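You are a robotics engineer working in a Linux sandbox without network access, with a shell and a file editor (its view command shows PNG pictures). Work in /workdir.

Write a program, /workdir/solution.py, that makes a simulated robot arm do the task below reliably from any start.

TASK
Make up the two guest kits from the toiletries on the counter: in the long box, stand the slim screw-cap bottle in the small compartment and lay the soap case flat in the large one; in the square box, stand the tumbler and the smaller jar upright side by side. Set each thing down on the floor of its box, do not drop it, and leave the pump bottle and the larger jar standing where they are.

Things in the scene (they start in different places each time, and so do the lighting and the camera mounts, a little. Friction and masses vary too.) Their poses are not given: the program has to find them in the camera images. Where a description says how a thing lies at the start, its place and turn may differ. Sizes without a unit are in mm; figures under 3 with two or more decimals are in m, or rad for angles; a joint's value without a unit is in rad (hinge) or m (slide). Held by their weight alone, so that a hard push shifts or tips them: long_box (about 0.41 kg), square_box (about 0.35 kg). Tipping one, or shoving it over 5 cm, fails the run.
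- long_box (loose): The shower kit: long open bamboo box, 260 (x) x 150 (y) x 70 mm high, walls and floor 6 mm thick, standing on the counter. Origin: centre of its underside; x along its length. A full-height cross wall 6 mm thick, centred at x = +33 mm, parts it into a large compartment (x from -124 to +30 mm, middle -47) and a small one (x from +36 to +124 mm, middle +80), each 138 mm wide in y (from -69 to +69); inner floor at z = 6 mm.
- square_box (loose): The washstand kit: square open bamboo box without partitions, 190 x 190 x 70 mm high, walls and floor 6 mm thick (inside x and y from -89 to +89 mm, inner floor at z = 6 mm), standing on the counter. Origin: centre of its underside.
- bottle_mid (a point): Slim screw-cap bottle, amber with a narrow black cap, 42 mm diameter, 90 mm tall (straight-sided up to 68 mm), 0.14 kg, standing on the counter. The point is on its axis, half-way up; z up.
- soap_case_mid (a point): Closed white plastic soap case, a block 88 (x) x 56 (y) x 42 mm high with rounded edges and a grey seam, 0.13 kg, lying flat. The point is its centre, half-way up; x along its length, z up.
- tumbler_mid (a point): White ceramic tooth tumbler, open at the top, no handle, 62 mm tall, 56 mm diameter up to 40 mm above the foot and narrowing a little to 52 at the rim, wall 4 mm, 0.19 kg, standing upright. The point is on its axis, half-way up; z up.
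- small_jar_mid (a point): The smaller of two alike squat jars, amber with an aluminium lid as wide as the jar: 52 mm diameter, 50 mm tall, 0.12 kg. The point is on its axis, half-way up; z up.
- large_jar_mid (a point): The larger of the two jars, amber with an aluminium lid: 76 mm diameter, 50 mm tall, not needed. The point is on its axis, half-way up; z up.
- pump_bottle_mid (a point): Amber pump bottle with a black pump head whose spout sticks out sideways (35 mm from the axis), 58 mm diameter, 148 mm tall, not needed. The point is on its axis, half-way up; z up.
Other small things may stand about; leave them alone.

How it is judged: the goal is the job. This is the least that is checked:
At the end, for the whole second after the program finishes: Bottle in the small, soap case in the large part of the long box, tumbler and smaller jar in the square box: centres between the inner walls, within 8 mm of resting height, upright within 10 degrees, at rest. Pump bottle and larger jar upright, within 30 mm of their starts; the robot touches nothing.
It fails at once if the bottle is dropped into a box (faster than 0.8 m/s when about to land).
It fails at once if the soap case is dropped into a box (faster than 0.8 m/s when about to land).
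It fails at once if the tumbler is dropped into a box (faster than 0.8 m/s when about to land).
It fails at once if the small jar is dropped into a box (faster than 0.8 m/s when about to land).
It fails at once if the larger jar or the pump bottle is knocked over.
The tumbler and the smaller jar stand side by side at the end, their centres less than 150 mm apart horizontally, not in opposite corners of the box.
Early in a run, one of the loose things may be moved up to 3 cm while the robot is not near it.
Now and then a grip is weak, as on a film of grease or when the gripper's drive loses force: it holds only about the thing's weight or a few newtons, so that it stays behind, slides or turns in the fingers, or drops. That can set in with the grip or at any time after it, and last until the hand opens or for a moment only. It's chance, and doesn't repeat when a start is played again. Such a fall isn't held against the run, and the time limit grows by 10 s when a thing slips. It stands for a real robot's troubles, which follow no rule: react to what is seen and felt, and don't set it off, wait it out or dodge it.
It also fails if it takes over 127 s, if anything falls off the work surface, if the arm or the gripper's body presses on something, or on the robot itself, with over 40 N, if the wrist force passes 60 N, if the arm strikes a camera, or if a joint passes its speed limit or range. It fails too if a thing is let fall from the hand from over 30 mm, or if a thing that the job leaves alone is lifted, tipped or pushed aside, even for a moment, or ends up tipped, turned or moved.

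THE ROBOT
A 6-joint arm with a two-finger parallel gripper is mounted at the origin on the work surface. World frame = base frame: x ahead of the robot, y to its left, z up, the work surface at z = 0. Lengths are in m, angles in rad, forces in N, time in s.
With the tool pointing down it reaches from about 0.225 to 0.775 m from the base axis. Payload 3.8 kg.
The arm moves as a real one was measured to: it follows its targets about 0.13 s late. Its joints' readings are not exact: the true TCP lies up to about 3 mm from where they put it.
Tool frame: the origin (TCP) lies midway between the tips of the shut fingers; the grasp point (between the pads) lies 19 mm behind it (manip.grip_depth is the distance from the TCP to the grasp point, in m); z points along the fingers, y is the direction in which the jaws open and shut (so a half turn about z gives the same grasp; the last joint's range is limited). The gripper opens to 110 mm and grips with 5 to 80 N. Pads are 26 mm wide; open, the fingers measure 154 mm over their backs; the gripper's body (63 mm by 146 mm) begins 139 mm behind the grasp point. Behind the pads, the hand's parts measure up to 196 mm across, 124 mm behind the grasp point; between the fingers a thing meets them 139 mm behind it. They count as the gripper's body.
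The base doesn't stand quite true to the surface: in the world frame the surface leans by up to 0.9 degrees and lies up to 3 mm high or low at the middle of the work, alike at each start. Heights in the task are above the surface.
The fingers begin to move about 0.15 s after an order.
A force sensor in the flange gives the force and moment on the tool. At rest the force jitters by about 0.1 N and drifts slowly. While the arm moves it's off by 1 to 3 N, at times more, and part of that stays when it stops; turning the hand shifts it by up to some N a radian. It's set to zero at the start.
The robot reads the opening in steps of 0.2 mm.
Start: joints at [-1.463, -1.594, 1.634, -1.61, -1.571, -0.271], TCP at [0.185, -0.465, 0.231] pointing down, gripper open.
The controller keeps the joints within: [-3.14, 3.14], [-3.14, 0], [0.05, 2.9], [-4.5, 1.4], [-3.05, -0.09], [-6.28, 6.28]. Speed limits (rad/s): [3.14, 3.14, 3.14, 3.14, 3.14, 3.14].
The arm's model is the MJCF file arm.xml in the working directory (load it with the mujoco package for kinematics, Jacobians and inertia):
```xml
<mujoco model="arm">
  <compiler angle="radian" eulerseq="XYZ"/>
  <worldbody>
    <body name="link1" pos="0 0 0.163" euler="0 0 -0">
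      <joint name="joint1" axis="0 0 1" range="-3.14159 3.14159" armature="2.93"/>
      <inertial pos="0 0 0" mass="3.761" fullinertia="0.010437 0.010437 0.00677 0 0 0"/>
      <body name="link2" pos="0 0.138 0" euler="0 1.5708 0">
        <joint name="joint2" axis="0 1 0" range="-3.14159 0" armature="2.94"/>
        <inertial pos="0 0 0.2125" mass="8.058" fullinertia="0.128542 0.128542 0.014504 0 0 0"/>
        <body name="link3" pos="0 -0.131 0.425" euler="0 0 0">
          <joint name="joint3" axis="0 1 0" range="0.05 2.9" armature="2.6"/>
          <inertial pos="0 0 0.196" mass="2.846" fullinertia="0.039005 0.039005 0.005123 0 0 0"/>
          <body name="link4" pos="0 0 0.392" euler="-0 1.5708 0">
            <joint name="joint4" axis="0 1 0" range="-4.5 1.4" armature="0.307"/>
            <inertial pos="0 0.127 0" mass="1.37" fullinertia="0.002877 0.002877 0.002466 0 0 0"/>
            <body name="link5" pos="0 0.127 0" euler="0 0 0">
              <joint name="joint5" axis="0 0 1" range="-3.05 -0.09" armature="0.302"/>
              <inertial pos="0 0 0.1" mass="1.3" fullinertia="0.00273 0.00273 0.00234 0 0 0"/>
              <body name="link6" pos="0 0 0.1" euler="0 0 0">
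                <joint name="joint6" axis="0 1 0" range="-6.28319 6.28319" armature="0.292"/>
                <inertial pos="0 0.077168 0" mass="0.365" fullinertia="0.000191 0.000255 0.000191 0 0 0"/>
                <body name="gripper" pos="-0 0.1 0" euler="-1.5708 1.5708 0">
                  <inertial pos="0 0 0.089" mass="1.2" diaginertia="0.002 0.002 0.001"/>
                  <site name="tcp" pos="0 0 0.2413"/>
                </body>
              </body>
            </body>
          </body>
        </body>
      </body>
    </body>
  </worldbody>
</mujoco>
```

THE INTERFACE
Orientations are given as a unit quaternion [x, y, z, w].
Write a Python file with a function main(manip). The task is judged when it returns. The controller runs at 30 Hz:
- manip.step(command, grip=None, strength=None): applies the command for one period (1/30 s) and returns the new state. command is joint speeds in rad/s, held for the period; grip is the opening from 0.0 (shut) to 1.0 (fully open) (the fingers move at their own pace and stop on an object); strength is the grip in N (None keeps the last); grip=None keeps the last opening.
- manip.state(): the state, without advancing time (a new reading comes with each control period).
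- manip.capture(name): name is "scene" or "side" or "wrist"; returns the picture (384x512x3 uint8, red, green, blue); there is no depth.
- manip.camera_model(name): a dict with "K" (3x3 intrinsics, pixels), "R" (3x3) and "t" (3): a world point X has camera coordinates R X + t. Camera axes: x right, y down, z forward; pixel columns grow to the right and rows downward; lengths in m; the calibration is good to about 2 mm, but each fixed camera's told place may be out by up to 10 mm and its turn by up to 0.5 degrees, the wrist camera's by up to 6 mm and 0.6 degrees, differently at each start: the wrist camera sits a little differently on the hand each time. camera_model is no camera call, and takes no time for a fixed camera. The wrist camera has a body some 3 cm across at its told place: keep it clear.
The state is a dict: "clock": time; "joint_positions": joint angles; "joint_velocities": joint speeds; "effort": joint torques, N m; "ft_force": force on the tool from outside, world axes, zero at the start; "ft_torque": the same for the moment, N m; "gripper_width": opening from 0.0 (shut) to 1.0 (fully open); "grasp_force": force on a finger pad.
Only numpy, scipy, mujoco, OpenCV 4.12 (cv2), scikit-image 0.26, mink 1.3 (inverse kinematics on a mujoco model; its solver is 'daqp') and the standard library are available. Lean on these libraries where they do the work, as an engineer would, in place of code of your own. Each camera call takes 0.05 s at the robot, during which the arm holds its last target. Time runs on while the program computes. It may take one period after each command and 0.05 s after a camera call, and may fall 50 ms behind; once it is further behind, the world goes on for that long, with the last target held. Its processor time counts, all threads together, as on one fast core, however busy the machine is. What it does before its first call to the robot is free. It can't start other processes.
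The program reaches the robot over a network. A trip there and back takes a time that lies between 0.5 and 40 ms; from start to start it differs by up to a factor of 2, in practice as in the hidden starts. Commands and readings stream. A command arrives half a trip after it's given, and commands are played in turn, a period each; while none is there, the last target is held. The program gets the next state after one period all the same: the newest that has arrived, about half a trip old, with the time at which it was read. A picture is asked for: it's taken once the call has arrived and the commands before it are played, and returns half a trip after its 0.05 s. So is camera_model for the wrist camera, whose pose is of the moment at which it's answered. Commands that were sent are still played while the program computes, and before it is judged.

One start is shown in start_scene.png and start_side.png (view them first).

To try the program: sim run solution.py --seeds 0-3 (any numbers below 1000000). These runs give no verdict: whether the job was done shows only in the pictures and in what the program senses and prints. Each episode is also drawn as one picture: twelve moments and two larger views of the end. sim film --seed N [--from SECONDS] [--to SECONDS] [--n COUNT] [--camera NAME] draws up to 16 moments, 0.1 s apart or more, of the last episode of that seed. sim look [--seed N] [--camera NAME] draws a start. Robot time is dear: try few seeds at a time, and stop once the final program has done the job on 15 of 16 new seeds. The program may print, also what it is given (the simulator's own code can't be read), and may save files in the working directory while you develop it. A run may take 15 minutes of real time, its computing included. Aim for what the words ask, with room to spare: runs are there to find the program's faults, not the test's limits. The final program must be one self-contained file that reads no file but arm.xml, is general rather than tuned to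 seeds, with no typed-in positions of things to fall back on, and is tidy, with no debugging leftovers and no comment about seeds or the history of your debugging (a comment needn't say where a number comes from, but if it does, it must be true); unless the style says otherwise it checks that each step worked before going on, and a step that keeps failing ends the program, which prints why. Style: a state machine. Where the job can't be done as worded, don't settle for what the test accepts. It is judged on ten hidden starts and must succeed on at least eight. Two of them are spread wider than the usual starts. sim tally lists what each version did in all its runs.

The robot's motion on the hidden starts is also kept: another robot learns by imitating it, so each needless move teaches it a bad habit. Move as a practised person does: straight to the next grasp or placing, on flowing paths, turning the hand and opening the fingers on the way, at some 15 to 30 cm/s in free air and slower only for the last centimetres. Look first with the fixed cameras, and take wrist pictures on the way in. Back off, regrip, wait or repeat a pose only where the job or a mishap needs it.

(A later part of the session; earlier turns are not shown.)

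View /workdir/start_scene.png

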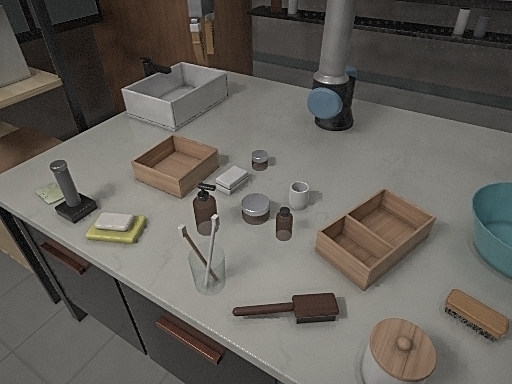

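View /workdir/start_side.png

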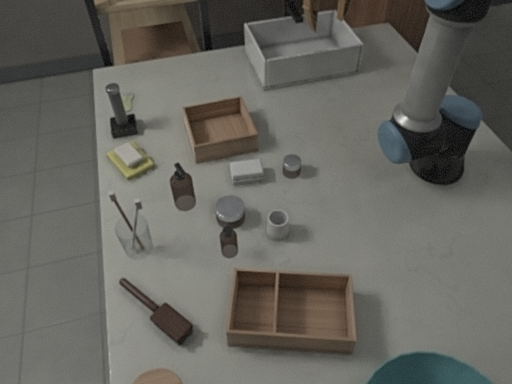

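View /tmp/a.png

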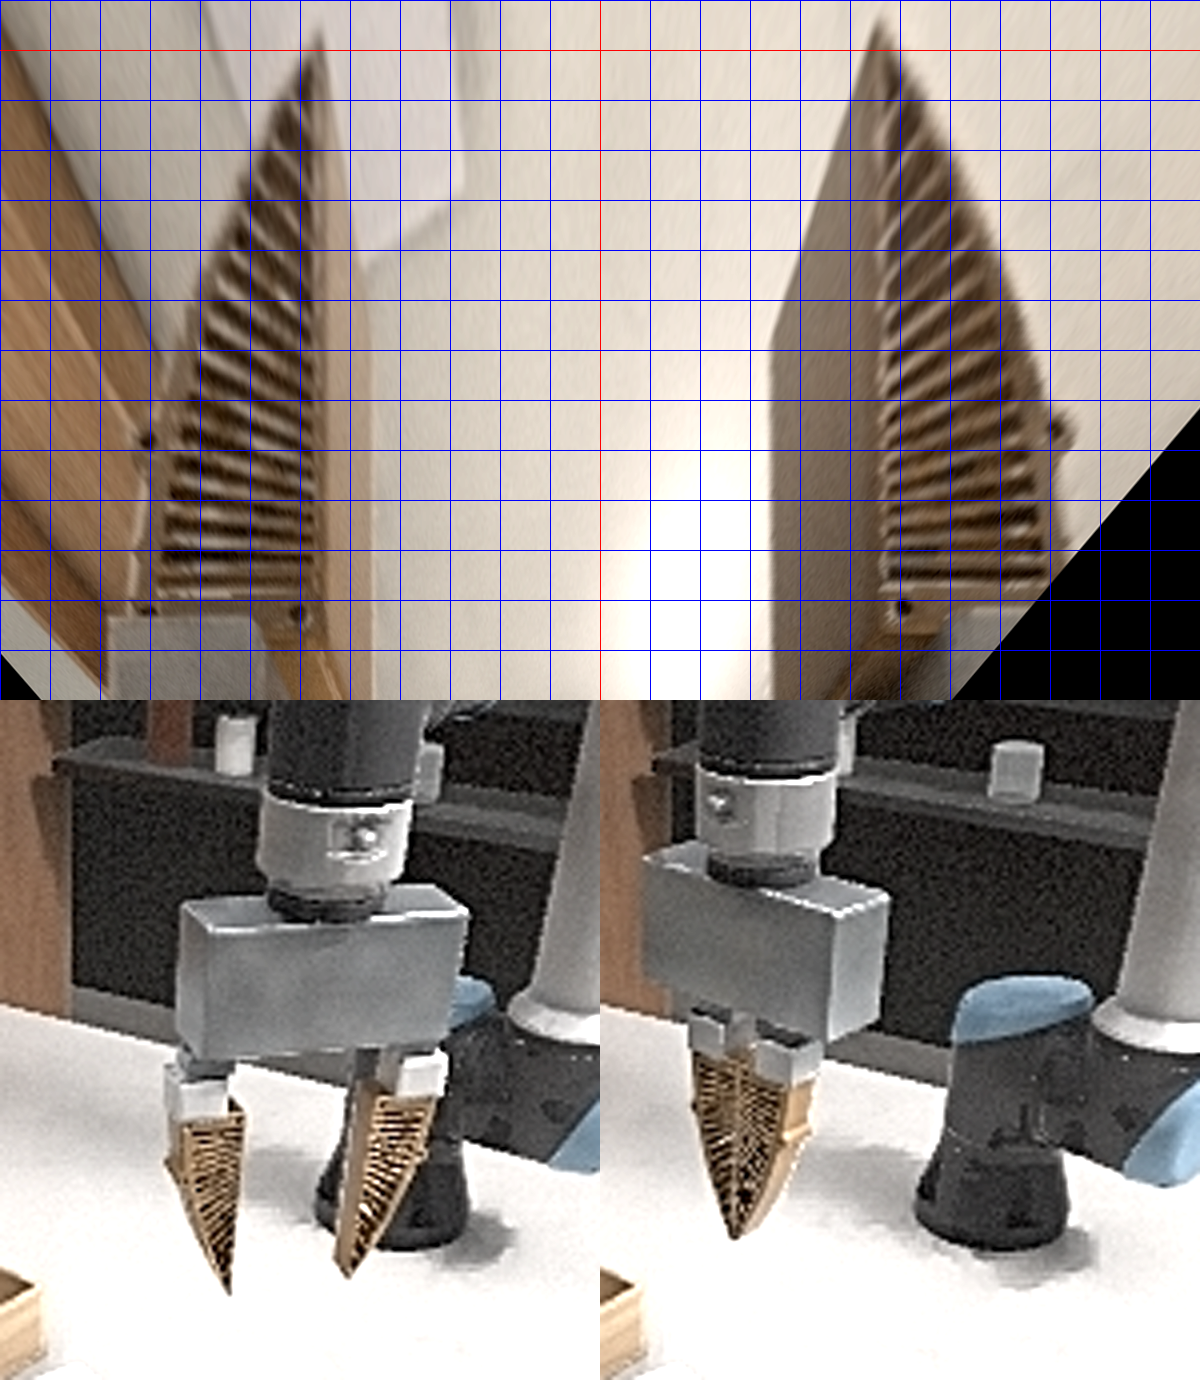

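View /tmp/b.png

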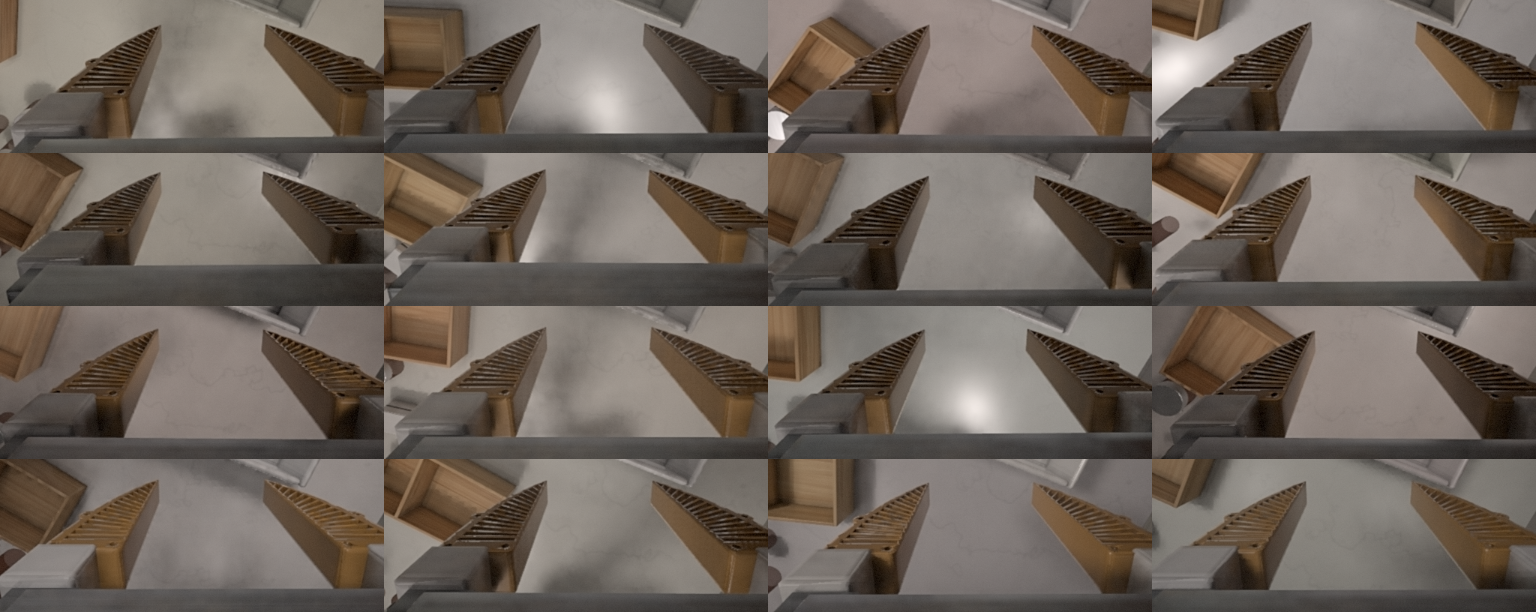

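```bash
cd /workdir; cat > /tmp/a.py <<'E'
import pickle,cv2,numpy as np
rows=[]
def ramp(x,a,b): return np.clip((x-a)/(b-a),0,1)
for s,n in ((2,'scene'),(6,'side'),(8,'scene'),(12,'side'),(14,'scene')):
    im=pickle.load(open(f'data/s{s}.pkl','rb'))[n][0].astype('f4')
    f=cv2.GaussianBlur(im,(0,0),.8)
    ref=np.median(f[130:300:3,150:380:3].reshape(-1,3),0); print(ref, np.std(pickle.load(open(f'data/s{s}.pkl','rb'))[n][1]-im)/1.41)
    f=f/ref; Y=f.mean(2); u=(f[...,0]-f[...,1])/(Y+.05); v=(f[...,1]-f[...,2])/(Y+.05)
    wood=ramp(v,.1,.2)*ramp(u,.08,.16); amber=ramp(u,.05,.14)*ramp(v-.5*u,.06,-.02)
    g=lambda x:np.repeat(np.clip(x*255,0,255)[...,None],3,2)
    L=cv2.GaussianBlur(np.log(Y+.1),(0,0),.5); gx=cv2.Sobel(L,-1,1,0)/8; gy=cv2.Sobel(L,-1,0,1)/8; m=gx*gx+gy*gy
    rows.append(np.hstack([x[90:340,90:440] for x in(im[...,::-1],g(u*2+.2),g(v*2+.2),np.stack([amber,wood,0*u],2)*255,g(m/(m+.02**2)))]))
cv2.imwrite('/tmp/a.png',np.vstack(rows))
import mujoco; print(mujoco.__version__, mujoco.mj_multiRay.__doc__, mujoco.mj_geomDistance.__doc__)
E
python /tmp/a.py
```

View /tmp/a.png

```text
[141.50824 134.59412 132.63367] 3.0072324
[128.0631  128.78859 126.17858] 2.3534024
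[150.42491 143.9977  138.84982] 2.897319
[142.14603 141.2751  137.91077] 2.0660045
[134.1794  129.23283 130.18251] 2.862021
3.10.0 mj_multiRay(m: mujoco._structs.MjModel, d: mujoco._structs.MjData, pnt: typing.Annotated[numpy.typing.NDArray[numpy.float64], "[3, 1]"], vec: typing.Annotated[numpy.typing.NDArray[numpy.float64], "[m, 1]"], geomgroup: typing.Annotated[numpy.typing.NDArray[numpy.uint8], "[6, 1]"] | None, flg_static: bool, bodyexclude: typing.SupportsInt | typing.SupportsIndex, geomid: typing.Annotated[numpy.typing.NDArray[numpy.int32], "[m, 1]", "flags.writeable"], dist: typing.Annotated[numpy.typing.NDArray[numpy.float64], "[m, 1]", "flags.writeable"], normal: typing.Annotated[numpy.typing.NDArray[numpy.float64], "[m, 1]", "flags.writeable"] | None, nray: typing.SupportsInt | typing.SupportsIndex, cutoff: typing.SupportsFloat | typing.SupportsIndex) -> None

Intersect multiple rays emanating from a single point, compute normals if given. Similar semantics to mj_ray, but vec, normal and dist are arrays. Geoms further than cutoff are ignored.
 mj_geomDistance(m: mujoco._structs.MjModel, d: mujoco._structs.MjData, geom1: typing.SupportsInt | typing.SupportsIndex, geom2: typing.SupportsInt | typing.SupportsIndex, distmax: typing.SupportsFloat | typing.SupportsIndex, fromto: typing.Annotated[numpy.typing.NDArray[numpy.float64], "[m, n]", "flags.writeable", "flags.c_contiguous"] | None) -> float

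Return smallest signed distance between two geoms and optionally segment from geom1 to geom2.

[ WARN:0@0.158] global loadsave.cpp:1063 imwrite_ Unsupported depth image for selected encoder is fallbacked to CV_8U.
```

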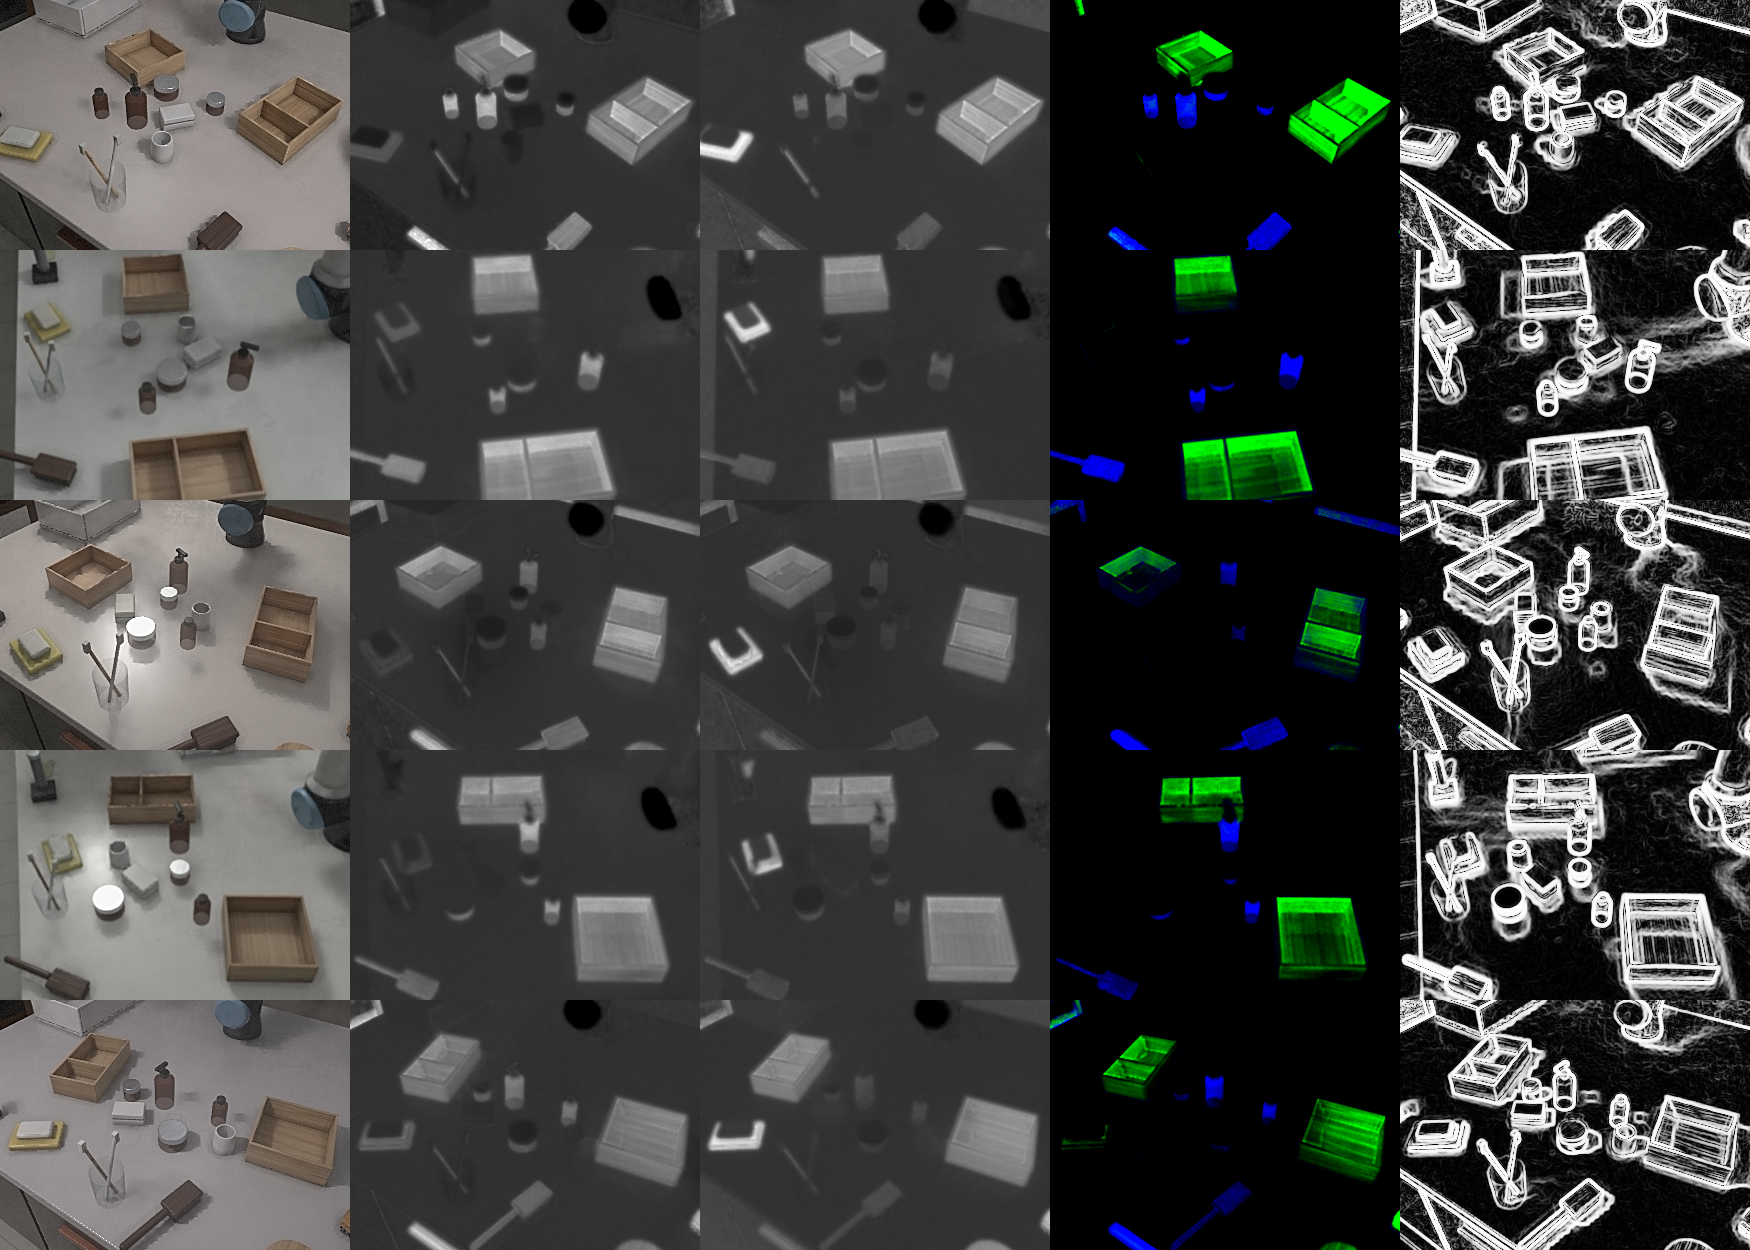

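```bash
cd /workdir; cat > dev/p1.py <<'E'
"""Make up two guest kits: find the things, then pick and place them one by one.

The things are found by matching their known shapes in the two fixed cameras. Wrist pictures taken
on the way refine their poses, and those of the cameras, in one Kalman filter. A state machine
(class Job) does the work and checks each step. Long computations are generators, so that they can
be spread over control periods while the arm moves.
"""
import time
from dataclasses import dataclass, field, replace

import cv2
import mujoco
import numpy as np
from scipy.spatial.transform import Rotation

cv2.setNumThreads(1)
DT = 1 / 30
UP = np.array([0.0, 0.0, 1.0])


def rot_z(angle):
    c, s = np.cos(angle), np.sin(angle)
    return np.array([[c, -s, 0.0], [s, c, 0.0], [0.0, 0.0, 1.0]])


def rot(vector):
    return cv2.Rodrigues(np.asarray(vector, float))[0]


def wrap(angle, period=2 * np.pi):
    return (angle + period / 2) % period - period / 2


def ramp(x, zero, one):
    return np.clip((x - zero) / (one - zero), 0, 1)


def finish(task):
    """Run a generator to its end and return its result."""
    while True:
        try:
            next(task)
        except StopIteration as end:
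            return end.value


# ---------------------------------------------------------------------------------------- shapes
# A shape's origin is its centre. Seen from an eye, it gives rows of (point, tangent, outward
# direction, cue) for its edges and rows of (point, colour) for its surface.

ANY, DARKER, WARMER, LINE = range(4)            # edge cues: how the inside differs from the outside
WOOD, NOT_WOOD, AMBER, BLACK, PALE = range(5)   # colours


def edge_rows(points, tangent, outward, cue):
    rows = np.empty((len(points), 10))
    rows[:, :3], rows[:, 3:6], rows[:, 6:9], rows[:, 9] = points, tangent, outward, cue
    return rows


def segment(a, b, outward, cue, spacing):
    a, b = np.asarray(a, float), np.asarray(b, float)
    count = max(1, round(np.linalg.norm(b - a) / spacing))
    return edge_rows(a + np.outer((np.arange(count) + 0.5) / count, b - a), b - a, outward, cue)


def patch_rows(points, colour):
    return np.c_[points, np.full(len(points), colour)]


class Round:
    """A body of revolution. Sizes in mm, heights from the foot."""

    def __init__(self, height, solids, rings, flanks, bands, top):
        def scaled(rows, heights, lengths):
            return [[(v - height / 2) / 1e3 if i < heights else v / 1e3 if i < heights + lengths else v
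                     for i, v in enumerate(row)] for row in rows]
        self.solids = scaled(solids, 2, 1)      # from, to, radius
        self.flanks = scaled(flanks, 2, 2)      # from, to, radius at each, cue
        self.bands = scaled(bands, 2, 1)        # from, to, radius, colour
        self.top = top
        radius = max(solid[2] for solid in self.solids)
        self.half = np.array([radius, radius, height / 2e3])
        self.period = 0.0
        circles = []
        for z, r, cue in scaled(rings, 1, 1):
            angle = np.linspace(0, 2 * np.pi, max(8, int(r * 900)), endpoint=False)
            out = np.c_[np.cos(angle), np.sin(angle), 0 * angle]
            circles.append(edge_rows(out * r + z * UP, np.cross(UP, out), out, cue))
        self.rings = np.vstack(circles)

    def geoms(self):
        return [("cylinder", (0, 0, (a + b) / 2), (r, (b - a) / 2)) for a, b, r in self.solids]

    def edges(self, eye):
        bearing, far = np.arctan2(eye[1], eye[0]), np.hypot(eye[0], eye[1])
        rows = [self.rings]
        for a, b, ra, rb, cue in self.flanks:
            for side in (-1, 1) if far > 2 * ra else ():
                out = rot_z(bearing + side * np.arccos(ra / far))[:, 0]
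                rows.append(segment(out * ra + a * UP, out * rb + b * UP, out, cue, 0.008))
        return np.vstack(rows)

    def patches(self, eye):
        bearing = np.arctan2(eye[1], eye[0])
        outs = [rot_z(bearing + turn)[:, 0] for turn in (-0.6, 0, 0.6)]
        rows = [patch_rows([out * r + z * UP for out in outs for z in np.linspace(a, b, 3)], colour)
                for a, b, r, colour in self.bands]
        if self.top is not None:
            r = self.solids[-1][2] / 2
            rows.append(patch_rows(np.array([[r, 0, 0], [-r, 0, 0], [0, r, 0], [0, -r, 0]]) + self.half * UP,
                                   self.top))
        return np.vstack(rows)


class Block:
    """A block; the base of the soap case and of the boxes."""

    def __init__(self, size, period):
        self.half = np.array(size) / 2e3
        self.period = period

    def borders(self, eye, half):
        """Each edge's ends, the way out of the block and how many of its two faces the eye sees."""
        axes = np.eye(3)
        for along, i, j in ((0, 1, 2), (1, 2, 0), (2, 0, 1)):
            for si in (-1, 1):
                for sj in (-1, 1):
                    out = si * axes[i] + sj * axes[j]
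                    seen = int(si * eye[i] > half[i]) + int(sj * eye[j] > half[j])
                    reach = axes[along] * (half[along] - 0.004)
                    yield out * half - reach, out * half + reach, out, seen


class SoapCase(Block):
    ROUNDING = 0.001    # how far the rounded edges lie inside the sharp block's

    def geoms(self):
        return [("box", (0, 0, 0), self.half - self.ROUNDING)]

    def edges(self, eye):
        rows = [segment(a, b, out, ANY, 0.008)
                for a, b, out, seen in self.borders(eye, self.half - self.ROUNDING) if seen]
        return np.vstack(rows)

    def patches(self, eye):
        spots = np.array([(i, j) for i in (-0.6, 0, 0.6) for j in (-0.6, 0.6)])
        faces = [np.insert(spots, axis, np.sign(eye[axis]), axis=1) * self.half for axis in range(3)]
        return patch_rows(np.vstack(faces), PALE)


class Box(Block):
    WALL = 0.006

    def __init__(self, size, period, cross_wall=None):
        super().__init__(size, period)
        self.cross_wall = cross_wall

    def geoms(self):
        (x, y, z), w = self.half, self.WALL / 2
        walls = [(side * (x - w), 0, w, y) for side in (-1, 1)] + [(0, side * (y - w), x, w) for side in (-1, 1)]
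        if self.cross_wall:
            walls.append((self.cross_wall, 0, w, y))
        return [("box", (0, 0, w - z), (x, y, w))] + [("box", (a, b, 0), (c, d, z)) for a, b, c, d in walls]

    def edges(self, eye):
        return np.vstack([segment(a, b, out, WARMER, 0.014)
                          for a, b, out, seen in self.borders(eye, self.half) if seen == 1])

    def patches(self, eye):
        outline = self.edges(eye)[::2]
        sight = outline[:, :3] - eye
        across = np.cross(sight, outline[:, 3:6])
        across *= (np.sign((across * outline[:, 6:9]).sum(1)) / np.linalg.norm(across, axis=1))[:, None]
        return np.vstack([patch_rows(outline[:, :3] - 0.011 * across, WOOD),
                          patch_rows(outline[:, :3] + 0.011 * across, NOT_WOOD)])


def jar(radius):
    return Round(50, [(0, 50, radius)], [(0, radius - 1, DARKER), (36, radius, ANY), (50, radius - 0.5, ANY)],
                 [(4, 34, radius, radius, DARKER)], [(8, 26, radius, AMBER)], PALE)


SHAPES = {
    "long box": Box((260, 150, 70), np.pi, cross_wall=0.033),
    "square box": Box((190, 190, 70), np.pi / 2),
    "pump bottle": Round(148, [(0, 104, 29), (104, 140, 13)], [(0, 28, DARKER), (122, 12, DARKER)],
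                         [(4, 92, 29, 29, DARKER), (95, 108, 29, 16, DARKER)],
                         [(25, 55, 29, AMBER), (65, 95, 29, AMBER), (112, 120, 13, BLACK)], None),
    "large jar": jar(38),
    "bottle": Round(90, [(0, 72, 21), (72, 90, 11)], [(0, 20, DARKER), (90, 11, DARKER)],
                    [(4, 66, 21, 21, DARKER)], [(20, 64, 21, AMBER)], BLACK),
    "small jar": jar(26),
    "tumbler": Round(62, [(0, 44, 28), (44, 62, 26)], [(0, 27, ANY), (62, 26, ANY), (62, 22, DARKER)],
                     [(4, 40, 28, 28, ANY), (40, 60, 28, 26, ANY)], [(12, 48, 28, PALE)], None),
    "soap case": SoapCase((88, 56, 42), np.pi),
}
BOXES = ("long box", "square box")


@dataclass
class Thing:
    """A shape at rest: its place, how it lies (tilt) and the height of what it lies on (floor)."""
    name: str
    x: float
    y: float
    yaw: float = 0.0
    tilt: np.ndarray = field(default_factory=lambda: np.eye(3))
    floor: float = 0.0

    @property
    def shape(self):
        return SHAPES[self.name]

    @property
    def xy(self):
        return np.array([self.x, self.y])

    @property
    def rotation(self):
        return rot_z(self.yaw) @ self.tilt

    @property
    def rise(self):
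        """Height of the centre over what the thing lies on."""
        return np.abs(self.tilt[2]) @ self.shape.half

    @property
    def period(self):
        """The turn after which the thing looks the same; 0 if it always does."""
        if abs(self.tilt[2, 2]) > 0.5 or isinstance(self.shape, Block):
            return self.shape.period
        return 2 * np.pi


# ------------------------------------------------------------------------------ hand and geometry

MAX_OPENING = 0.110
PAD = 0.013                     # half the width of a finger
FINGER = ((0.0, 0.002), (0.025, 0.016), (0.055, 0.029), (0.080, 0.038), (0.112, 0.039))  # depth, thickness


def finger_edges(opening):
    """The outline of the fingers' inner faces, in the tool frame."""
    rows = []
    for side in (-1, 1):
        y = side * opening / 2
        rows += [segment((-PAD, y, 0), (PAD, y, 0), (0, -side, 1), WARMER, 0.004),
                 segment((PAD, y, -0.004), (PAD, y, -0.1), (1, -side, 0), WARMER, 0.008)]
    return np.vstack(rows)


class Geometry:
    """The things and the hand as a MuJoCo scene, for lines of sight and for distances."""

    def __init__(self):
        spec = mujoco.MjSpec()

        def prism(body, name, half_x, outline):
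            vertices = [(x, y, z) for x in (-half_x, half_x) for y, z in outline]
            spec.add_mesh(name=name, uservert=np.ravel(vertices))
            body.add_geom(type=mujoco.mjtGeom.mjGEOM_MESH, meshname=name)

        for name, shape in SHAPES.items():
            body = spec.worldbody.add_body(name=name, mocap=True)
            for kind, pos, size in shape.geoms():
                kind = mujoco.mjtGeom.mjGEOM_BOX if kind == "box" else mujoco.mjtGeom.mjGEOM_CYLINDER
                body.add_geom(type=kind, pos=pos, size=np.resize(size, 3))
        # The pump's spout may point any way: it is a disc that counts for distances only.
        spec.body("pump bottle").add_geom(type=mujoco.mjtGeom.mjGEOM_CYLINDER, pos=(0, 0, 0.067),
                                          size=(0.037, 0.007, 0), group=1)
        for name, side in (("left", 1), ("right", -1)):
            body = spec.worldbody.add_body(name=name, mocap=True)
            prism(body, name, PAD, [(0, 0), (0, -0.112)] + [(side * t, -d) for d, t in FINGER])
            prism(body, name + " slide", 0.017, [(side * y, z) for y in (0, 0.043) for z in (-0.112, -0.16)])
        body = spec.worldbody.add_body(name="palm", mocap=True)
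        prism(body, "palm", 0.032, [(y, z) for y in (-0.073, 0.073) for z in (-0.158, -0.24)])
        body = spec.worldbody.add_body(name="wrist", mocap=True)
        body.add_geom(type=mujoco.mjtGeom.mjGEOM_CYLINDER, pos=(0, 0, -0.34), size=(0.05, 0.1, 0), group=2)
        self.model = spec.compile()
        self.data = mujoco.MjData(self.model)
        self.index = {self.model.body(i).name: i - 1 for i in range(1, self.model.nbody)}
        self.geoms = {name: np.flatnonzero(self.model.geom_bodyid == i + 1) for name, i in self.index.items()}

    def arrange(self, poses, hand=None):
        """Put the things at poses {name: (position, rotation)} and the hand at (position, rotation,
        opening). Whatever isn't named goes far away."""
        poses = dict(poses)
        if hand:
            p, rotation, opening = hand
            offset = rotation[:, 1] * opening / 2
            poses.update(palm=(p, rotation), wrist=(p, rotation), left=(p + offset, rotation),
                         right=(p - offset, rotation))
        self.data.mocap_pos[:] = -9 * UP
        for name, (p, rotation) in poses.items():
            self.data.mocap_pos[self.index[name]] = p
            mujoco.mju_mat2Quat(self.data.mocap_quat[self.index[name]], np.ravel(rotation))
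        mujoco.mj_kinematics(self.model, self.data)

    def visible(self, eye, points, from_wrist):
        rays = points - eye
        lengths = np.linalg.norm(rays, axis=1)
        hit, distance = np.empty(len(rays), np.int32), np.empty(len(rays))
        groups = np.array([1, 0, not from_wrist, 0, 0, 0], np.uint8)
        mujoco.mj_multiRay(self.model, self.data, eye, np.ravel(rays / lengths[:, None]), groups, True, -1,
                           hit, distance, None, len(rays), 3.0)
        return (hit < 0) | (distance > lengths - 0.005)

    def gap(self, movers, others, enough):
        """The least distance between two lists of bodies, if it is under enough."""
        if not others:
            return enough
        a, b = (np.concatenate([self.geoms[name] for name in names]) for names in (movers, others))
        centres, radii = self.data.geom_xpos, self.model.geom_rbound
        bound = np.linalg.norm(centres[a, None] - centres[b], axis=2) - radii[a, None] - radii[b]
        return min([enough] + [mujoco.mj_geomDistance(self.model, self.data, a[i], b[j], enough, None)
                               for i, j in zip(*np.nonzero(bound < enough))])


# -------------------------------------------------------------------------------------- pictures

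BINS = 16                                       # edge directions told apart
EDGE_MAP, DARKER_MAP, COLOUR_MAP = 0, BINS // 2, BINS // 2 + BINS


class Picture:
    """One picture, the camera's told pose, and the maps on which shapes are matched."""

    def __init__(self, camera, image, model, hand=None, twist=np.zeros(6)):
        self.camera, self.image, self.hand, self.twist = camera, image, hand, twist
        self.K, self.R, self.t = (np.asarray(model[key], float) for key in "KRt")
        self.shrink = 2 if camera == "wrist" else 1

    def prepare(self):
        rgb = cv2.GaussianBlur(self.image.astype(np.float32), (0, 0), 0.7)
        middle = rgb[100:300:4, 130:380:4].reshape(-1, 3)
        tint = np.ptp(middle, axis=1) / (middle.mean(1) + 1)
        rgb /= np.median(middle[tint <= np.percentile(tint, 40)], axis=0)       # the counter becomes white
        grey = cv2.transform(rgb, np.full((1, 3), 1 / 3))
        self.planes = cv2.merge([grey, rgb[..., 0] - rgb[..., 2]])
        yield
        if self.shrink > 1:
            rgb, grey = (cv2.resize(a, None, fx=1 / self.shrink, fy=1 / self.shrink, interpolation=cv2.INTER_AREA)
                         for a in (rgb, grey))
        red, yellow = ((rgb[..., i] - rgb[..., i + 1]) / (grey + 0.05) for i in (0, 1))
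        around = cv2.blur(cv2.morphologyEx(grey, cv2.MORPH_CLOSE, np.ones((41, 41), np.uint8)), (15, 15))
        shade = grey / (around + 0.02)
        wood = ramp(yellow - 0.3 * red, 0.015, 0.05) * ramp(red, 0.02, 0.06)
        amber = ramp(shade, 0.85, 0.65) * ramp(red, -0.01, 0.05) * ramp(yellow - 0.5 * red, 0.08, 0.02)
        coloured = ramp(np.maximum(np.abs(red), np.abs(yellow)), 0.06, 0.14)
        colours = [wood - 0.5, 0.5 - wood, amber - 0.5, ramp(shade, 0.7, 0.45) - 0.5,
                   -np.maximum(coloured, ramp(shade, 0.5, 0.35))]
        log = np.log(grey + 0.1)
        gx, gy = (cv2.Sobel(log, -1, i, 1 - i, scale=1 / 8) for i in (1, 0))
        energy = gx * gx + gy * gy
        scale = 0.5 * (energy + cv2.dilate(energy, np.ones((3, 3), np.uint8))) + 0.015 ** 2
        root = np.sqrt(scale)
        parts = np.array([cv2.GaussianBlur(a, (0, 0), 0.6) for a in
                          ((gx * gx - gy * gy) / scale, 2 * gx * gy / scale, gx / root, gy / root)])
        yield
        angle = np.arange(BINS, dtype=np.float32) * np.float32(2 * np.pi / BINS)
        self.maps = np.empty((COLOUR_MAP + len(colours),) + grey.shape, np.float32)
        self.maps[:DARKER_MAP] = np.tensordot(np.c_[np.cos(2 * angle), np.sin(2 * angle)][:DARKER_MAP], parts[:2], 1)
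        self.maps[DARKER_MAP:COLOUR_MAP] = np.tensordot(np.c_[np.cos(angle), np.sin(angle)], parts[2:], 1)
        np.maximum(self.maps[:COLOUR_MAP], -0.3, out=self.maps[:COLOUR_MAP])
        self.maps[COLOUR_MAP:] = colours
        self.maps[:, [0, -1], :] = self.maps[:, :, [0, -1]] = 0
        yield
        return self

    def find_edges(self, pixels, normals, cues, reach):
        """Where along each normal the edge lies, in pixels, and how far to trust that."""
        steps = np.arange(-reach - 1, reach + 1.1, 0.5)
        spots = (pixels[:, None] + steps[:, None] * normals[:, None]).astype(np.float32)
        profile = cv2.remap(self.planes, spots[..., 0], spots[..., 1], cv2.INTER_LINEAR, None, cv2.BORDER_REPLICATE)
        slope = profile[:, 2:] - profile[:, :-2]
        steps, cues = steps[1:-1], cues[:, None]
        strength = np.select([cues == DARKER, cues == WARMER], [slope[..., 0], -1.5 * slope[..., 1]],
                             np.abs(slope[..., 0]))
        inner = strength[:, 1:-1]
        peaks = np.where((inner >= strength[:, :-2]) & (inner >= strength[:, 2:]), inner, 0)
        best = np.argmax(peaks * np.exp(-(steps[1:-1] / reach) ** 2), axis=1)
        a, b, c = (strength[np.arange(len(best)), best + k] for k in range(3))
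        offset = steps[best + 1] + np.clip(0.25 * (c - a) / (2 * b - a - c + 1e-6), -0.5, 0.5)
        return offset, ramp(peaks[np.arange(len(best)), best], 0.008, 0.04)


class Eye:
    """A picture's camera at its estimated pose."""

    def __init__(self, picture, correction):
        turn = rot(correction[:3])
        self.K, self.R, self.t = picture.K, turn @ picture.R, turn @ picture.t + correction[3:]
        self.position = -self.R.T @ self.t

    def project(self, points):
        h = (points @ self.R.T + self.t) @ self.K.T
        return h[:, :2] / np.maximum(h[:, 2:], 1e-3)

    def normals(self, points, tangents, outward):
        pixels = self.project(points)
        along = self.project(points + 1e-3 * tangents) - pixels
        normals = along[:, ::-1] * (1, -1) / (np.linalg.norm(along, axis=1)[:, None] + 1e-12)
        flip = ((self.project(points + 1e-3 * outward) - pixels) * normals).sum(1) < 0
        return np.where(flip[:, None], -normals, normals)

    def slopes(self, points, normals):
        """Pixels along the normals per change of the camera's correction, and per move of the points."""
        local = points @ self.R.T + self.t
        scaled = normals * self.K[0, 0] / local[:, 2:]
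        shift = np.c_[scaled, -(scaled * local[:, :2]).sum(1) / local[:, 2]]
        return np.c_[np.cross(local, shift), shift], shift @ self.R


# ------------------------------------------------------------------------------------ perception

def disc(centre, radius, step):
    line = np.arange(-int(radius / step), int(radius / step) + 1) * step
    grid = np.stack(np.meshgrid(line, line), -1).reshape(-1, 2)
    return centre + grid[np.hypot(*grid.T) <= radius]


@dataclass
class Sighting:
    """Edge points of a thing (of the fingers if name is None) and the pixels where they were seen."""
    name: str
    points: np.ndarray
    pixels: np.ndarray
    normals: np.ndarray
    weights: np.ndarray


class World:
    """What is known of the things, the counter's plane and the errors of the cameras' told poses."""

    CAMERA = {"scene": slice(0, 6), "side": slice(6, 12), "wrist": slice(12, 18)}
    SHOT = slice(18, 24)        # the error of one picture's pose
    PLANE = slice(24, 27)       # the counter's height at MIDDLE and its slopes
    POSE = {name: slice(27 + 3 * i, 30 + 3 * i) for i, name in enumerate(SHAPES)}
    MIDDLE = np.array([0.5, 0.0])

    def __init__(self):
        self.geometry = Geometry()
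        self.things = {}
        fixed, wrist = [0.005] * 3 + [0.006] * 3, [0.006] * 3 + [0.0035] * 3
        spread = np.array(2 * fixed + wrist + [1.0] * 6 + [0.002, 0.008, 0.008] + [1.0] * 3 * len(SHAPES))
        self.mean, self.cov = np.zeros(len(spread)), np.diag(spread ** 2)

    def counter(self, xy):
        height, *slopes = self.mean[self.PLANE]
        return height + (xy - self.MIDDLE) @ slopes

    def pose(self, thing):
        _, sx, sy = self.mean[self.PLANE]
        lean = np.array([[1, 0, -sx], [0, 1, -sy], [sx, sy, 1]])
        return np.r_[thing.xy, self.counter(thing.xy) + thing.floor + thing.rise], lean @ thing.rotation

    def poses(self, without=()):
        return {name: self.pose(thing) for name, thing in self.things.items() if name not in without}

    def put(self, thing, spread=0.03):
        """Take a thing to be at this pose, and forget where it was."""
        self.things[thing.name] = thing
        self.restart(self.POSE[thing.name], (thing.x, thing.y, thing.yaw), np.diag([spread, spread, 10 * spread]) ** 2)

    def restart(self, part, mean, cov):
        self.mean[part] = mean
        self.cov[part, :] = self.cov[:, part] = 0
        self.cov[part, part] = cov

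    def eye(self, picture, shot=0.0):
        return Eye(picture, self.mean[self.CAMERA[picture.camera]] + shot)

    # Matching shapes

    def show(self, picture, thing, others):
        """Arrange the scene as the picture would show it. Returns the eye and the thing's pose."""
        pose = self.pose(thing)
        self.geometry.arrange({**others, thing.name: pose}, picture.hand if others else None)
        return (self.eye(picture),) + pose

    def in_sight(self, picture, eye, points):
        pixels = eye.project(points)
        framed = ((pixels > 4) & (pixels < np.array(picture.image.shape[1::-1]) - 5)).all(1)
        return framed & self.geometry.visible(eye.position, points, picture.camera == "wrist")

    def outline(self, picture, thing, eye, centre, rotation):
        """The thing's edges that face the eye: rows, points, normals."""
        rows = thing.shape.edges((eye.position - centre) @ rotation)
        points, tangents, outward = (rows[:, k:k + 3] @ rotation.T for k in (0, 3, 6))
        points = points + centre
        return rows, points, eye.normals(points, tangents, outward), points + 0.0015 * outward

    def template(self, picture, thing, others, thin=1):
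        """Points of the thing, the maps in which each should score, and their weights."""
        eye, centre, rotation = self.show(picture, thing, {})
        rows, points, normals, probes = self.outline(picture, thing, eye, centre, rotation)
        patches = thing.shape.patches((eye.position - centre) @ rotation)
        bins = np.rint(np.arctan2(normals[:, 1], normals[:, 0]) * BINS / (2 * np.pi)).astype(int) % BINS
        maps = np.r_[np.where(rows[:, 9] == DARKER, DARKER_MAP + bins, bins % DARKER_MAP),
                     COLOUR_MAP + patches[:, 3].astype(int)]
        spots = patches[:, :3] @ rotation.T + centre
        points, probes = np.vstack([points, spots]), np.vstack([probes, spots])
        edge = np.arange(len(points)) < len(rows)
        facing = self.geometry.visible(eye.position, probes, picture.camera == "wrist")
        if thing.name in BOXES:
            facing |= ~edge
        facing &= ~edge | (np.cumsum(facing) % thin == 0)
        weights = np.where(edge, 1 / max(1, (facing & edge).sum()), 1 / max(1, (facing & ~edge).sum()))
        if others:
            self.geometry.arrange(others, picture.hand)
            facing &= self.in_sight(picture, eye, probes)
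        return points[facing], maps[facing], weights[facing], weights[facing & edge].sum()

    def match(self, picture, thing, places, others=(), thin=1):
        """How well the picture shows the thing at each of the places, and the share of it in sight."""
        points, maps, weights, share = self.template(picture, thing, others, thin)
        eye = self.eye(picture)
        moves = np.c_[places - thing.xy, self.counter(places) - self.counter(thing.xy)]
        s = 1 / picture.shrink
        K = np.array([[s, 0, s / 2], [0, s, s / 2], [0, 0, 1]]) @ eye.K
        fixed = (K @ (points @ eye.R.T + eye.t).T).astype(np.float32)
        moving = (K @ eye.R @ moves.T).astype(np.float32)
        _, height, width = picture.maps.shape
        depth = 1 / (moving[2, :, None] + fixed[2])
        u, v = (np.clip((moving[k, :, None] + fixed[k]) * depth, 0, size - 1).astype(np.int32)
                for k, size in ((0, width), (1, height)))
        values = picture.maps.take(v * width + u + (maps * height * width).astype(np.int32))
        return values @ weights.astype(np.float32), share

    def best_near(self, pictures, thing, radius, step, turns=(0.0,), hidden_by=None):
        """The best pose near the given one, its score per picture's worth of sight, and that sight."""
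        others = self.poses(without=[thing.name]) if hidden_by is None else hidden_by
        places, best = disc(thing.xy, radius, step), (thing, -np.inf, 0.0)
        for turn in turns if thing.period else (0.0,):
            turned = replace(thing, yaw=thing.yaw + turn)
            scores, shares = zip(*(self.match(picture, turned, places, others) for picture in pictures))
            score = sum(scores) / (sum(shares) + 0.15 * len(pictures))
            i = np.argmax(score)
            if score[i] > best[1]:
                best = replace(turned, x=places[i, 0], y=places[i, 1]), score[i], sum(shares)
            yield
        return best

    def candidates(self, pictures, thing, places, count):
        """The best few poses, well apart, among all places and turns."""
        turn = np.radians(10 if thing.name in BOXES else 20)
        yaws = np.linspace(0, thing.period, max(1, round(thing.period / turn)), endpoint=False)
        scores = np.zeros((len(yaws), len(places)))
        tiles = np.floor((places - places.min(0)) / (np.ptp(places, axis=0) + 1e-6)
                         * np.ceil(np.ptp(places, axis=0) / 0.3 + 1e-6)) @ (1, 100)
        for tile in np.unique(tiles):
            inside = tiles == tile
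            x, y = places[inside].mean(0)
            for k, yaw in enumerate(yaws):
                for picture in pictures:
                    scores[k, inside] += self.match(picture, replace(thing, x=x, y=y, yaw=yaw), places[inside],
                                                    thin=2)[0]
        best, found = scores.max(0), []
        for _ in range(count):
            i = np.argmax(best)
            found.append(replace(thing, x=places[i, 0], y=places[i, 1], yaw=yaws[np.argmax(scores[:, i])]))
            best[np.hypot(*(places - places[i]).T) < 0.025] = -np.inf
        return found

    def overlaps(self, thing):
        others = self.poses(without=[thing.name])
        self.geometry.arrange({**others, thing.name: self.pose(thing)})
        return self.geometry.gap([thing.name], list(others), 0.001) < -0.005

    def choose(self, pictures, candidates):
        """The candidate that, finely placed and with the other things about, matches best."""
        best, turns = (None, -np.inf), np.radians([-7, 0, 7])
        for candidate in candidates:
            thing, score, _ = finish(self.best_near(pictures, candidate, 0.007, 0.002, turns))
            if score > best[1] and not self.overlaps(thing):
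                best = thing, score
        return best

    def work_area(self, pictures, step):
        """The places within reach, ahead of the robot, that the pictures show."""
        places = disc(np.zeros(2), 0.8, step)
        places = places[(np.hypot(*places.T) > 0.22) & (places[:, 0] > 0.2)]
        for picture in pictures:
            pixels = self.eye(picture).project(np.c_[places, np.zeros(len(places))])
            places = places[((pixels > 0) & (pixels < np.array(picture.image.shape[1::-1]) + 30)).all(1)]
        return places

    def face_long_box(self, pictures):
        """Turn the long box's estimate so that the cross wall is where the pictures show it."""
        box = self.things["long box"]
        (_, y, z), x = box.shape.half, box.shape.cross_wall
        centre, rotation = self.pose(box)
        contrast = np.zeros(2)
        for picture in pictures:
            eye = self.eye(picture)
            for k, side in enumerate((1, -1)):
                grid = np.stack(np.meshgrid(side * x + np.linspace(-0.012, 0.012, 13),
                                            np.linspace(-0.75 * y, 0.75 * y, 12), [z]), -1)
                pixels = eye.project(grid.reshape(-1, 3) @ rotation.T + centre).reshape(12, 13, 2)
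                grey = cv2.remap(picture.planes[..., 0], pixels.astype(np.float32), None, cv2.INTER_LINEAR)
                contrast[k] += np.abs(np.median(np.diff(np.log(grey + 0.1)), axis=0)).sum()
        if contrast[1] > contrast[0]:
            box.yaw += np.pi
            self.mean[self.POSE[box.name]][2] = box.yaw
        return contrast

    def survey(self, pictures):
        """Find everything in the fixed cameras' pictures. Returns each thing's score."""
        scores = {}
        places = self.work_area(pictures, 0.014)
        for name in BOXES:
            thing, scores[name] = self.choose(pictures, self.candidates(pictures, Thing(name, 0, 0), places, 3))
            if thing:
                self.put(thing)
        for picture in pictures:        # the boxes bring the two cameras into agreement
            finish(self.observe(picture, list(self.things), 0.025, may_move=False))
        places = self.work_area(pictures, 0.006)
        for box in self.things.values():
            local = np.abs((places - box.xy) @ box.rotation[:2, :2])
            places = places[(local > box.shape.half[:2] + 0.01).any(1)]
        small = {name: self.candidates(pictures, Thing(name, 0, 0), places, 5) for name in SHAPES if name not in BOXES}
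        for _ in range(2):              # the second round knows what hides what
            for name, candidates in small.items():
                thing, scores[name] = self.choose(pictures, candidates)
                if thing:
                    self.put(thing)
        for picture in pictures:
            finish(self.observe(picture, [name for name in small if name in self.things], 0.004, may_move=False))
        if "long box" in self.things:
            self.contrast = self.face_long_box(pictures)
        return scores

    # Refining poses

    def sight(self, picture, thing):
        """Fit the thing's edges to the picture, starting from its pose."""
        others = self.poses(without=[thing.name])
        eye, centre, rotation = self.show(picture, thing, others)
        rows, points, normals, probes = self.outline(picture, thing, eye, centre, rotation)
        keep = self.in_sight(picture, eye, probes + 0.002 * rows[:, 6:9] @ rotation.T)
        if keep.sum() < 10:
            return None
        rows, normals, thing = rows[keep], normals[keep], replace(thing)
        for reach in (2 + picture.shrink, 1 + picture.shrink, 2):
            centre, rotation = self.pose(thing)
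            points = rows[:, :3] @ rotation.T + centre
            pixels = eye.project(points)
            offset, trust = picture.find_edges(pixels, normals, rows[:, 9], reach)
            slopes = self.pose_slopes(eye.slopes(points, normals)[1], points - centre, thing)
            step = np.zeros(3)
            for _ in range(3):
                weights = trust / (1 + (offset - slopes @ step) ** 2)
                step = np.linalg.solve(slopes.T * weights @ slopes + np.diag([2e4, 2e4, 50]), slopes.T @ (weights * offset))
            thing.x, thing.y, thing.yaw = np.add((thing.x, thing.y, thing.yaw), step)
        # Neighbouring points err alike, so many of them count for less than their number.
        weights *= min(0.4, (30 if thing.name in BOXES else 10) / (weights.sum() + 1e-6))
        return Sighting(thing.name, rows[:, :3], pixels + offset[:, None] * normals, normals, weights)

    @staticmethod
    def pose_slopes(per_move, arms, thing):
        turning = per_move[:, 1] * arms[:, 0] - per_move[:, 0] * arms[:, 1]
        return np.c_[per_move[:, :2], turning * bool(thing.period)]

    def calibrate_wrist(self, picture):
        """The fingers are known in the tool frame, so their outline tells how the camera sits."""
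        p, rotation, opening = picture.hand
        rows = finger_edges(opening)
        points, tangents, outward = (rows[:, k:k + 3] @ rotation.T for k in (0, 3, 6))
        points, part = points + p, self.CAMERA["wrist"]
        prior = np.linalg.inv(self.cov[part, part])
        for reach in (16, 10, 5, 3, 2):
            eye = self.eye(picture)
            normals = eye.normals(points, tangents, outward)
            offset, trust = picture.find_edges(eye.project(points), normals, rows[:, 9], reach)
            slopes, step = eye.slopes(points, normals)[0], np.zeros(6)
            for _ in range(4):
                weights = 0.3 * trust / (1 + ((offset - slopes @ step) * 2 / reach) ** 2)
                information = prior + slopes.T * weights @ slopes
                step = np.linalg.solve(information, slopes.T @ (weights * offset) - prior @ self.mean[part])
            self.mean[part] += step
        self.cov[part, part] = np.linalg.inv(information)
        return offset

    def observe(self, picture, names, radius, may_move=True):
        """Look for the named things within radius of their estimates and update the filter.
        Returns the scores of those that should be in sight."""
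        scores, sightings = {}, []
        for name in names:
            thing = self.things[name]
            if self.template(picture, thing, self.poses(without=[name]) or {name: (-9 * UP, np.eye(3))})[3] < 0.35:
                continue
            turns = np.radians([0, -5, 5] if name in BOXES else [0, -10, 10]) if radius > 0.01 else (0.0,)
            found, scores[name], _ = yield from self.best_near([picture], thing, radius, 0.002 + radius / 40, turns)
            if scores[name] > SEEN:
                sightings.append(self.sight(picture, found))
            yield
        yield from self.update(picture, [s for s in sightings if s], may_move)
        return scores

    def linearise(self, picture, sightings):
        eye = self.eye(picture, self.mean[self.SHOT])
        information, pull = np.zeros_like(self.cov), np.zeros_like(self.mean)
        for seen in sightings:
            thing = self.things[seen.name]
            centre, rotation = self.pose(thing)
            points = seen.points @ rotation.T + centre
            per_camera, per_move = eye.slopes(points, seen.normals)
            slopes = np.zeros((len(points), len(self.mean)))
            slopes[:, self.CAMERA[picture.camera]] = slopes[:, self.SHOT] = per_camera
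            slopes[:, self.PLANE] = per_move[:, 2:] * np.c_[np.ones(len(points)), points[:, :2] - self.MIDDLE]
            slopes[:, self.POSE[seen.name]] = self.pose_slopes(per_move, points - centre, thing)
            information += slopes.T * seen.weights @ slopes
            pull += slopes.T @ (seen.weights * ((seen.pixels - eye.project(points)) * seen.normals).sum(1))
        return information, pull

    def update(self, picture, sightings, may_move):
        """An iterated Kalman update. A thing that fits far better if set free has been moved."""
        self.restart(self.SHOT, 0.0, np.diag([0.001] * 6) ** 2 + np.outer(picture.twist, picture.twist) * 0.008 ** 2)
        information, pull = self.linearise(picture, sightings)

        def evidence(cov):
            system = np.eye(len(cov)) + cov @ information
            return pull @ np.linalg.solve(system, cov @ pull) - np.linalg.slogdet(system)[1]

        def freed(name):
            cov = self.cov.copy()
            cov[self.POSE[name], self.POSE[name]] += np.diag([0.02, 0.02, 0.1]) ** 2
            return cov

        for _ in range(2 if may_move and sightings else 0):
            cov = max((freed(seen.name) for seen in sightings), key=evidence)
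            if evidence(cov) > evidence(self.cov) + 8:
                self.cov = cov
            yield
        prior, start = np.linalg.inv(self.cov), self.mean.copy()
        for _ in range(3):
            self.mean += np.linalg.solve(prior + information, pull - prior @ (self.mean - start))
            for name, thing in self.things.items():
                thing.x, thing.y, thing.yaw = self.mean[self.POSE[name]]
            information, pull = self.linearise(picture, sightings)
            yield
        self.cov = np.linalg.inv(prior + information)
        self.last = sightings


SEEN = 0.3
E
cat > dev/t1.py <<'E'
import os; os.environ['OPENBLAS_NUM_THREADS']='1'
import sys,pickle,importlib; sys.path[:0]=['dev','.']
S=importlib.import_module(os.environ.get('M','p1')); globals().update({k:v for k,v in vars(S).items() if not k.startswith('__')})
np.set_printoptions(precision=3,suppress=True,linewidth=170)
def draw(W,pic,z=2,shot=0.):
    im=cv2.resize(pic.image[...,::-1],None,fx=z,fy=z,interpolation=cv2.INTER_CUBIC)
    for i,(n,t) in enumerate(W.things.items()):
        eye,c,R=W.show(pic,t,W.poses([n])); eye=W.eye(pic,shot); rows,pts,nr,pr=W.outline(pic,t,eye,c,R); k=W.in_sight(pic,eye,pr)
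        col=[(0,255,0),(0,255,0),(0,0,255),(255,0,255),(0,255,255),(255,255,0),(255,0,0),(0,128,255)][list(SHAPES).index(n)]
        if n=='long box': 
            e=np.c_[np.full(8,.033),np.linspace(-.06,.06,8),np.full(8,.035)]@R.T+c; pts=np.vstack([pts,e]); k=np.r_[k,[True]*8]
        for p in eye.project(pts[k]): cv2.circle(im,tuple(np.int32(((p+.5)*z-.5)*8)),8,col,-1,cv2.LINE_AA,3)
    return im
if __name__=='__main__':
  out=[]
  for s in map(int,sys.argv[1:]):
    d=pickle.load(open(f'data/s{s}.pkl','rb')); W=World(); t=time.process_time()
    P=[finish(Picture(n,d[n][0],d[n+'_m']).prepare()) for n in('scene','side')]
    sc=W.survey(P); print(s,'%.2fs'%(time.process_time()-t),np.array(list(sc.values())),W.contrast,W.mean[24:27]*1e3)
    out.append(np.hstack([draw(W,P[0])[220:620,200:920],draw(W,P[1])[180:760,240:820][::1].copy() if 0 else cv2.resize(draw(W,P[1])[180:760,240:820],(400,400),interpolation=cv2.INTER_AREA)]))
  if len(out)%2: out.append(out[0]*0)
  for h in range(0,len(out),8): cv2.imwrite(f'/tmp/o{h//8}.png',np.vstack([np.hstack(out[i:i+2]) for i in range(h,min(h+8,len(out)),2)]))
E
python dev/t1.py $(seq 0 15)
```

```text
0 1.03s [0.813 0.758 1.02  0.709 1.08  0.722 0.348 0.406] [0.339 1.661] [ 0.088 -0.462  9.98 ]
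1 1.07s [0.805 0.771 1.081 0.773 1.102 0.695 0.316 0.343] [1.084 0.356] [-0.481  1.382  7.564]
2 0.98s [0.762 0.712 1.099 0.714 1.107 0.768 0.347 0.42 ] [0.233 1.599] [-0.492  3.431  7.378]
3 0.97s [0.828 0.812 1.118 0.838 1.125 0.792 0.3   0.432] [0.954 0.085] [0.156 0.334 4.15 ]
4 1.01s [0.752 0.762 1.051 0.781 1.069 0.741 0.366 0.353] [0.12  1.338] [0.529 3.304 6.413]
5 1.01s [0.768 0.84  1.116 0.766 1.025 0.733 0.363 0.408] [0.132 1.397] [0.224 2.442 3.271]
6 0.97s [0.825 0.835 1.078 0.758 1.024 0.772 0.399 0.326] [0.135 1.491] [0.171 3.381 6.174]
7 1.02s [0.799 0.796 1.103 0.795 1.102 0.771 0.373 0.403] [0.061 0.625] [0.302 1.199 5.413]
8 0.91s [0.806 0.757 1.098 0.658 0.955 0.785 0.377 0.464] [1.25  0.334] [0.248 5.043 4.571]
9 0.98s [0.719 0.795 1.094 0.759 1.102 0.737 0.357 0.361] [0.991 0.496] [-0.646  2.474  8.418]
10 0.98s [0.777 0.818 1.068 0.792 1.072 0.705 0.331 0.22 ] [0.366 1.304] [0.22  4.23  6.976]
11 0.94s [0.828 0.736 1.055 0.78  0.991 0.773 0.382 0.271] [0.215 1.111] [0.442 1.98  5.941]
12 0.95s [0.858 0.837 1.077 0.781 1.075 0.798 0.373 0.41 ] [0.045 1.46 ] [-0.085  3.101  0.819]
13 0.92s [0.903 0.923 1.132 0.705 1.015 0.757 0.344 0.443] [0.068 1.098] [0.403 2.979 5.071]
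14 0.88s [0.748 0.727 1.087 0.764 1.093 0.733 0.354 0.481] [1.157 0.168] [-0.426  3.197  6.961]
15 0.89s [0.878 0.839 1.046 0.827 1.105 0.785 0.383 0.379] [0.137 1.606] [-0.353  1.347  8.12 ]
```

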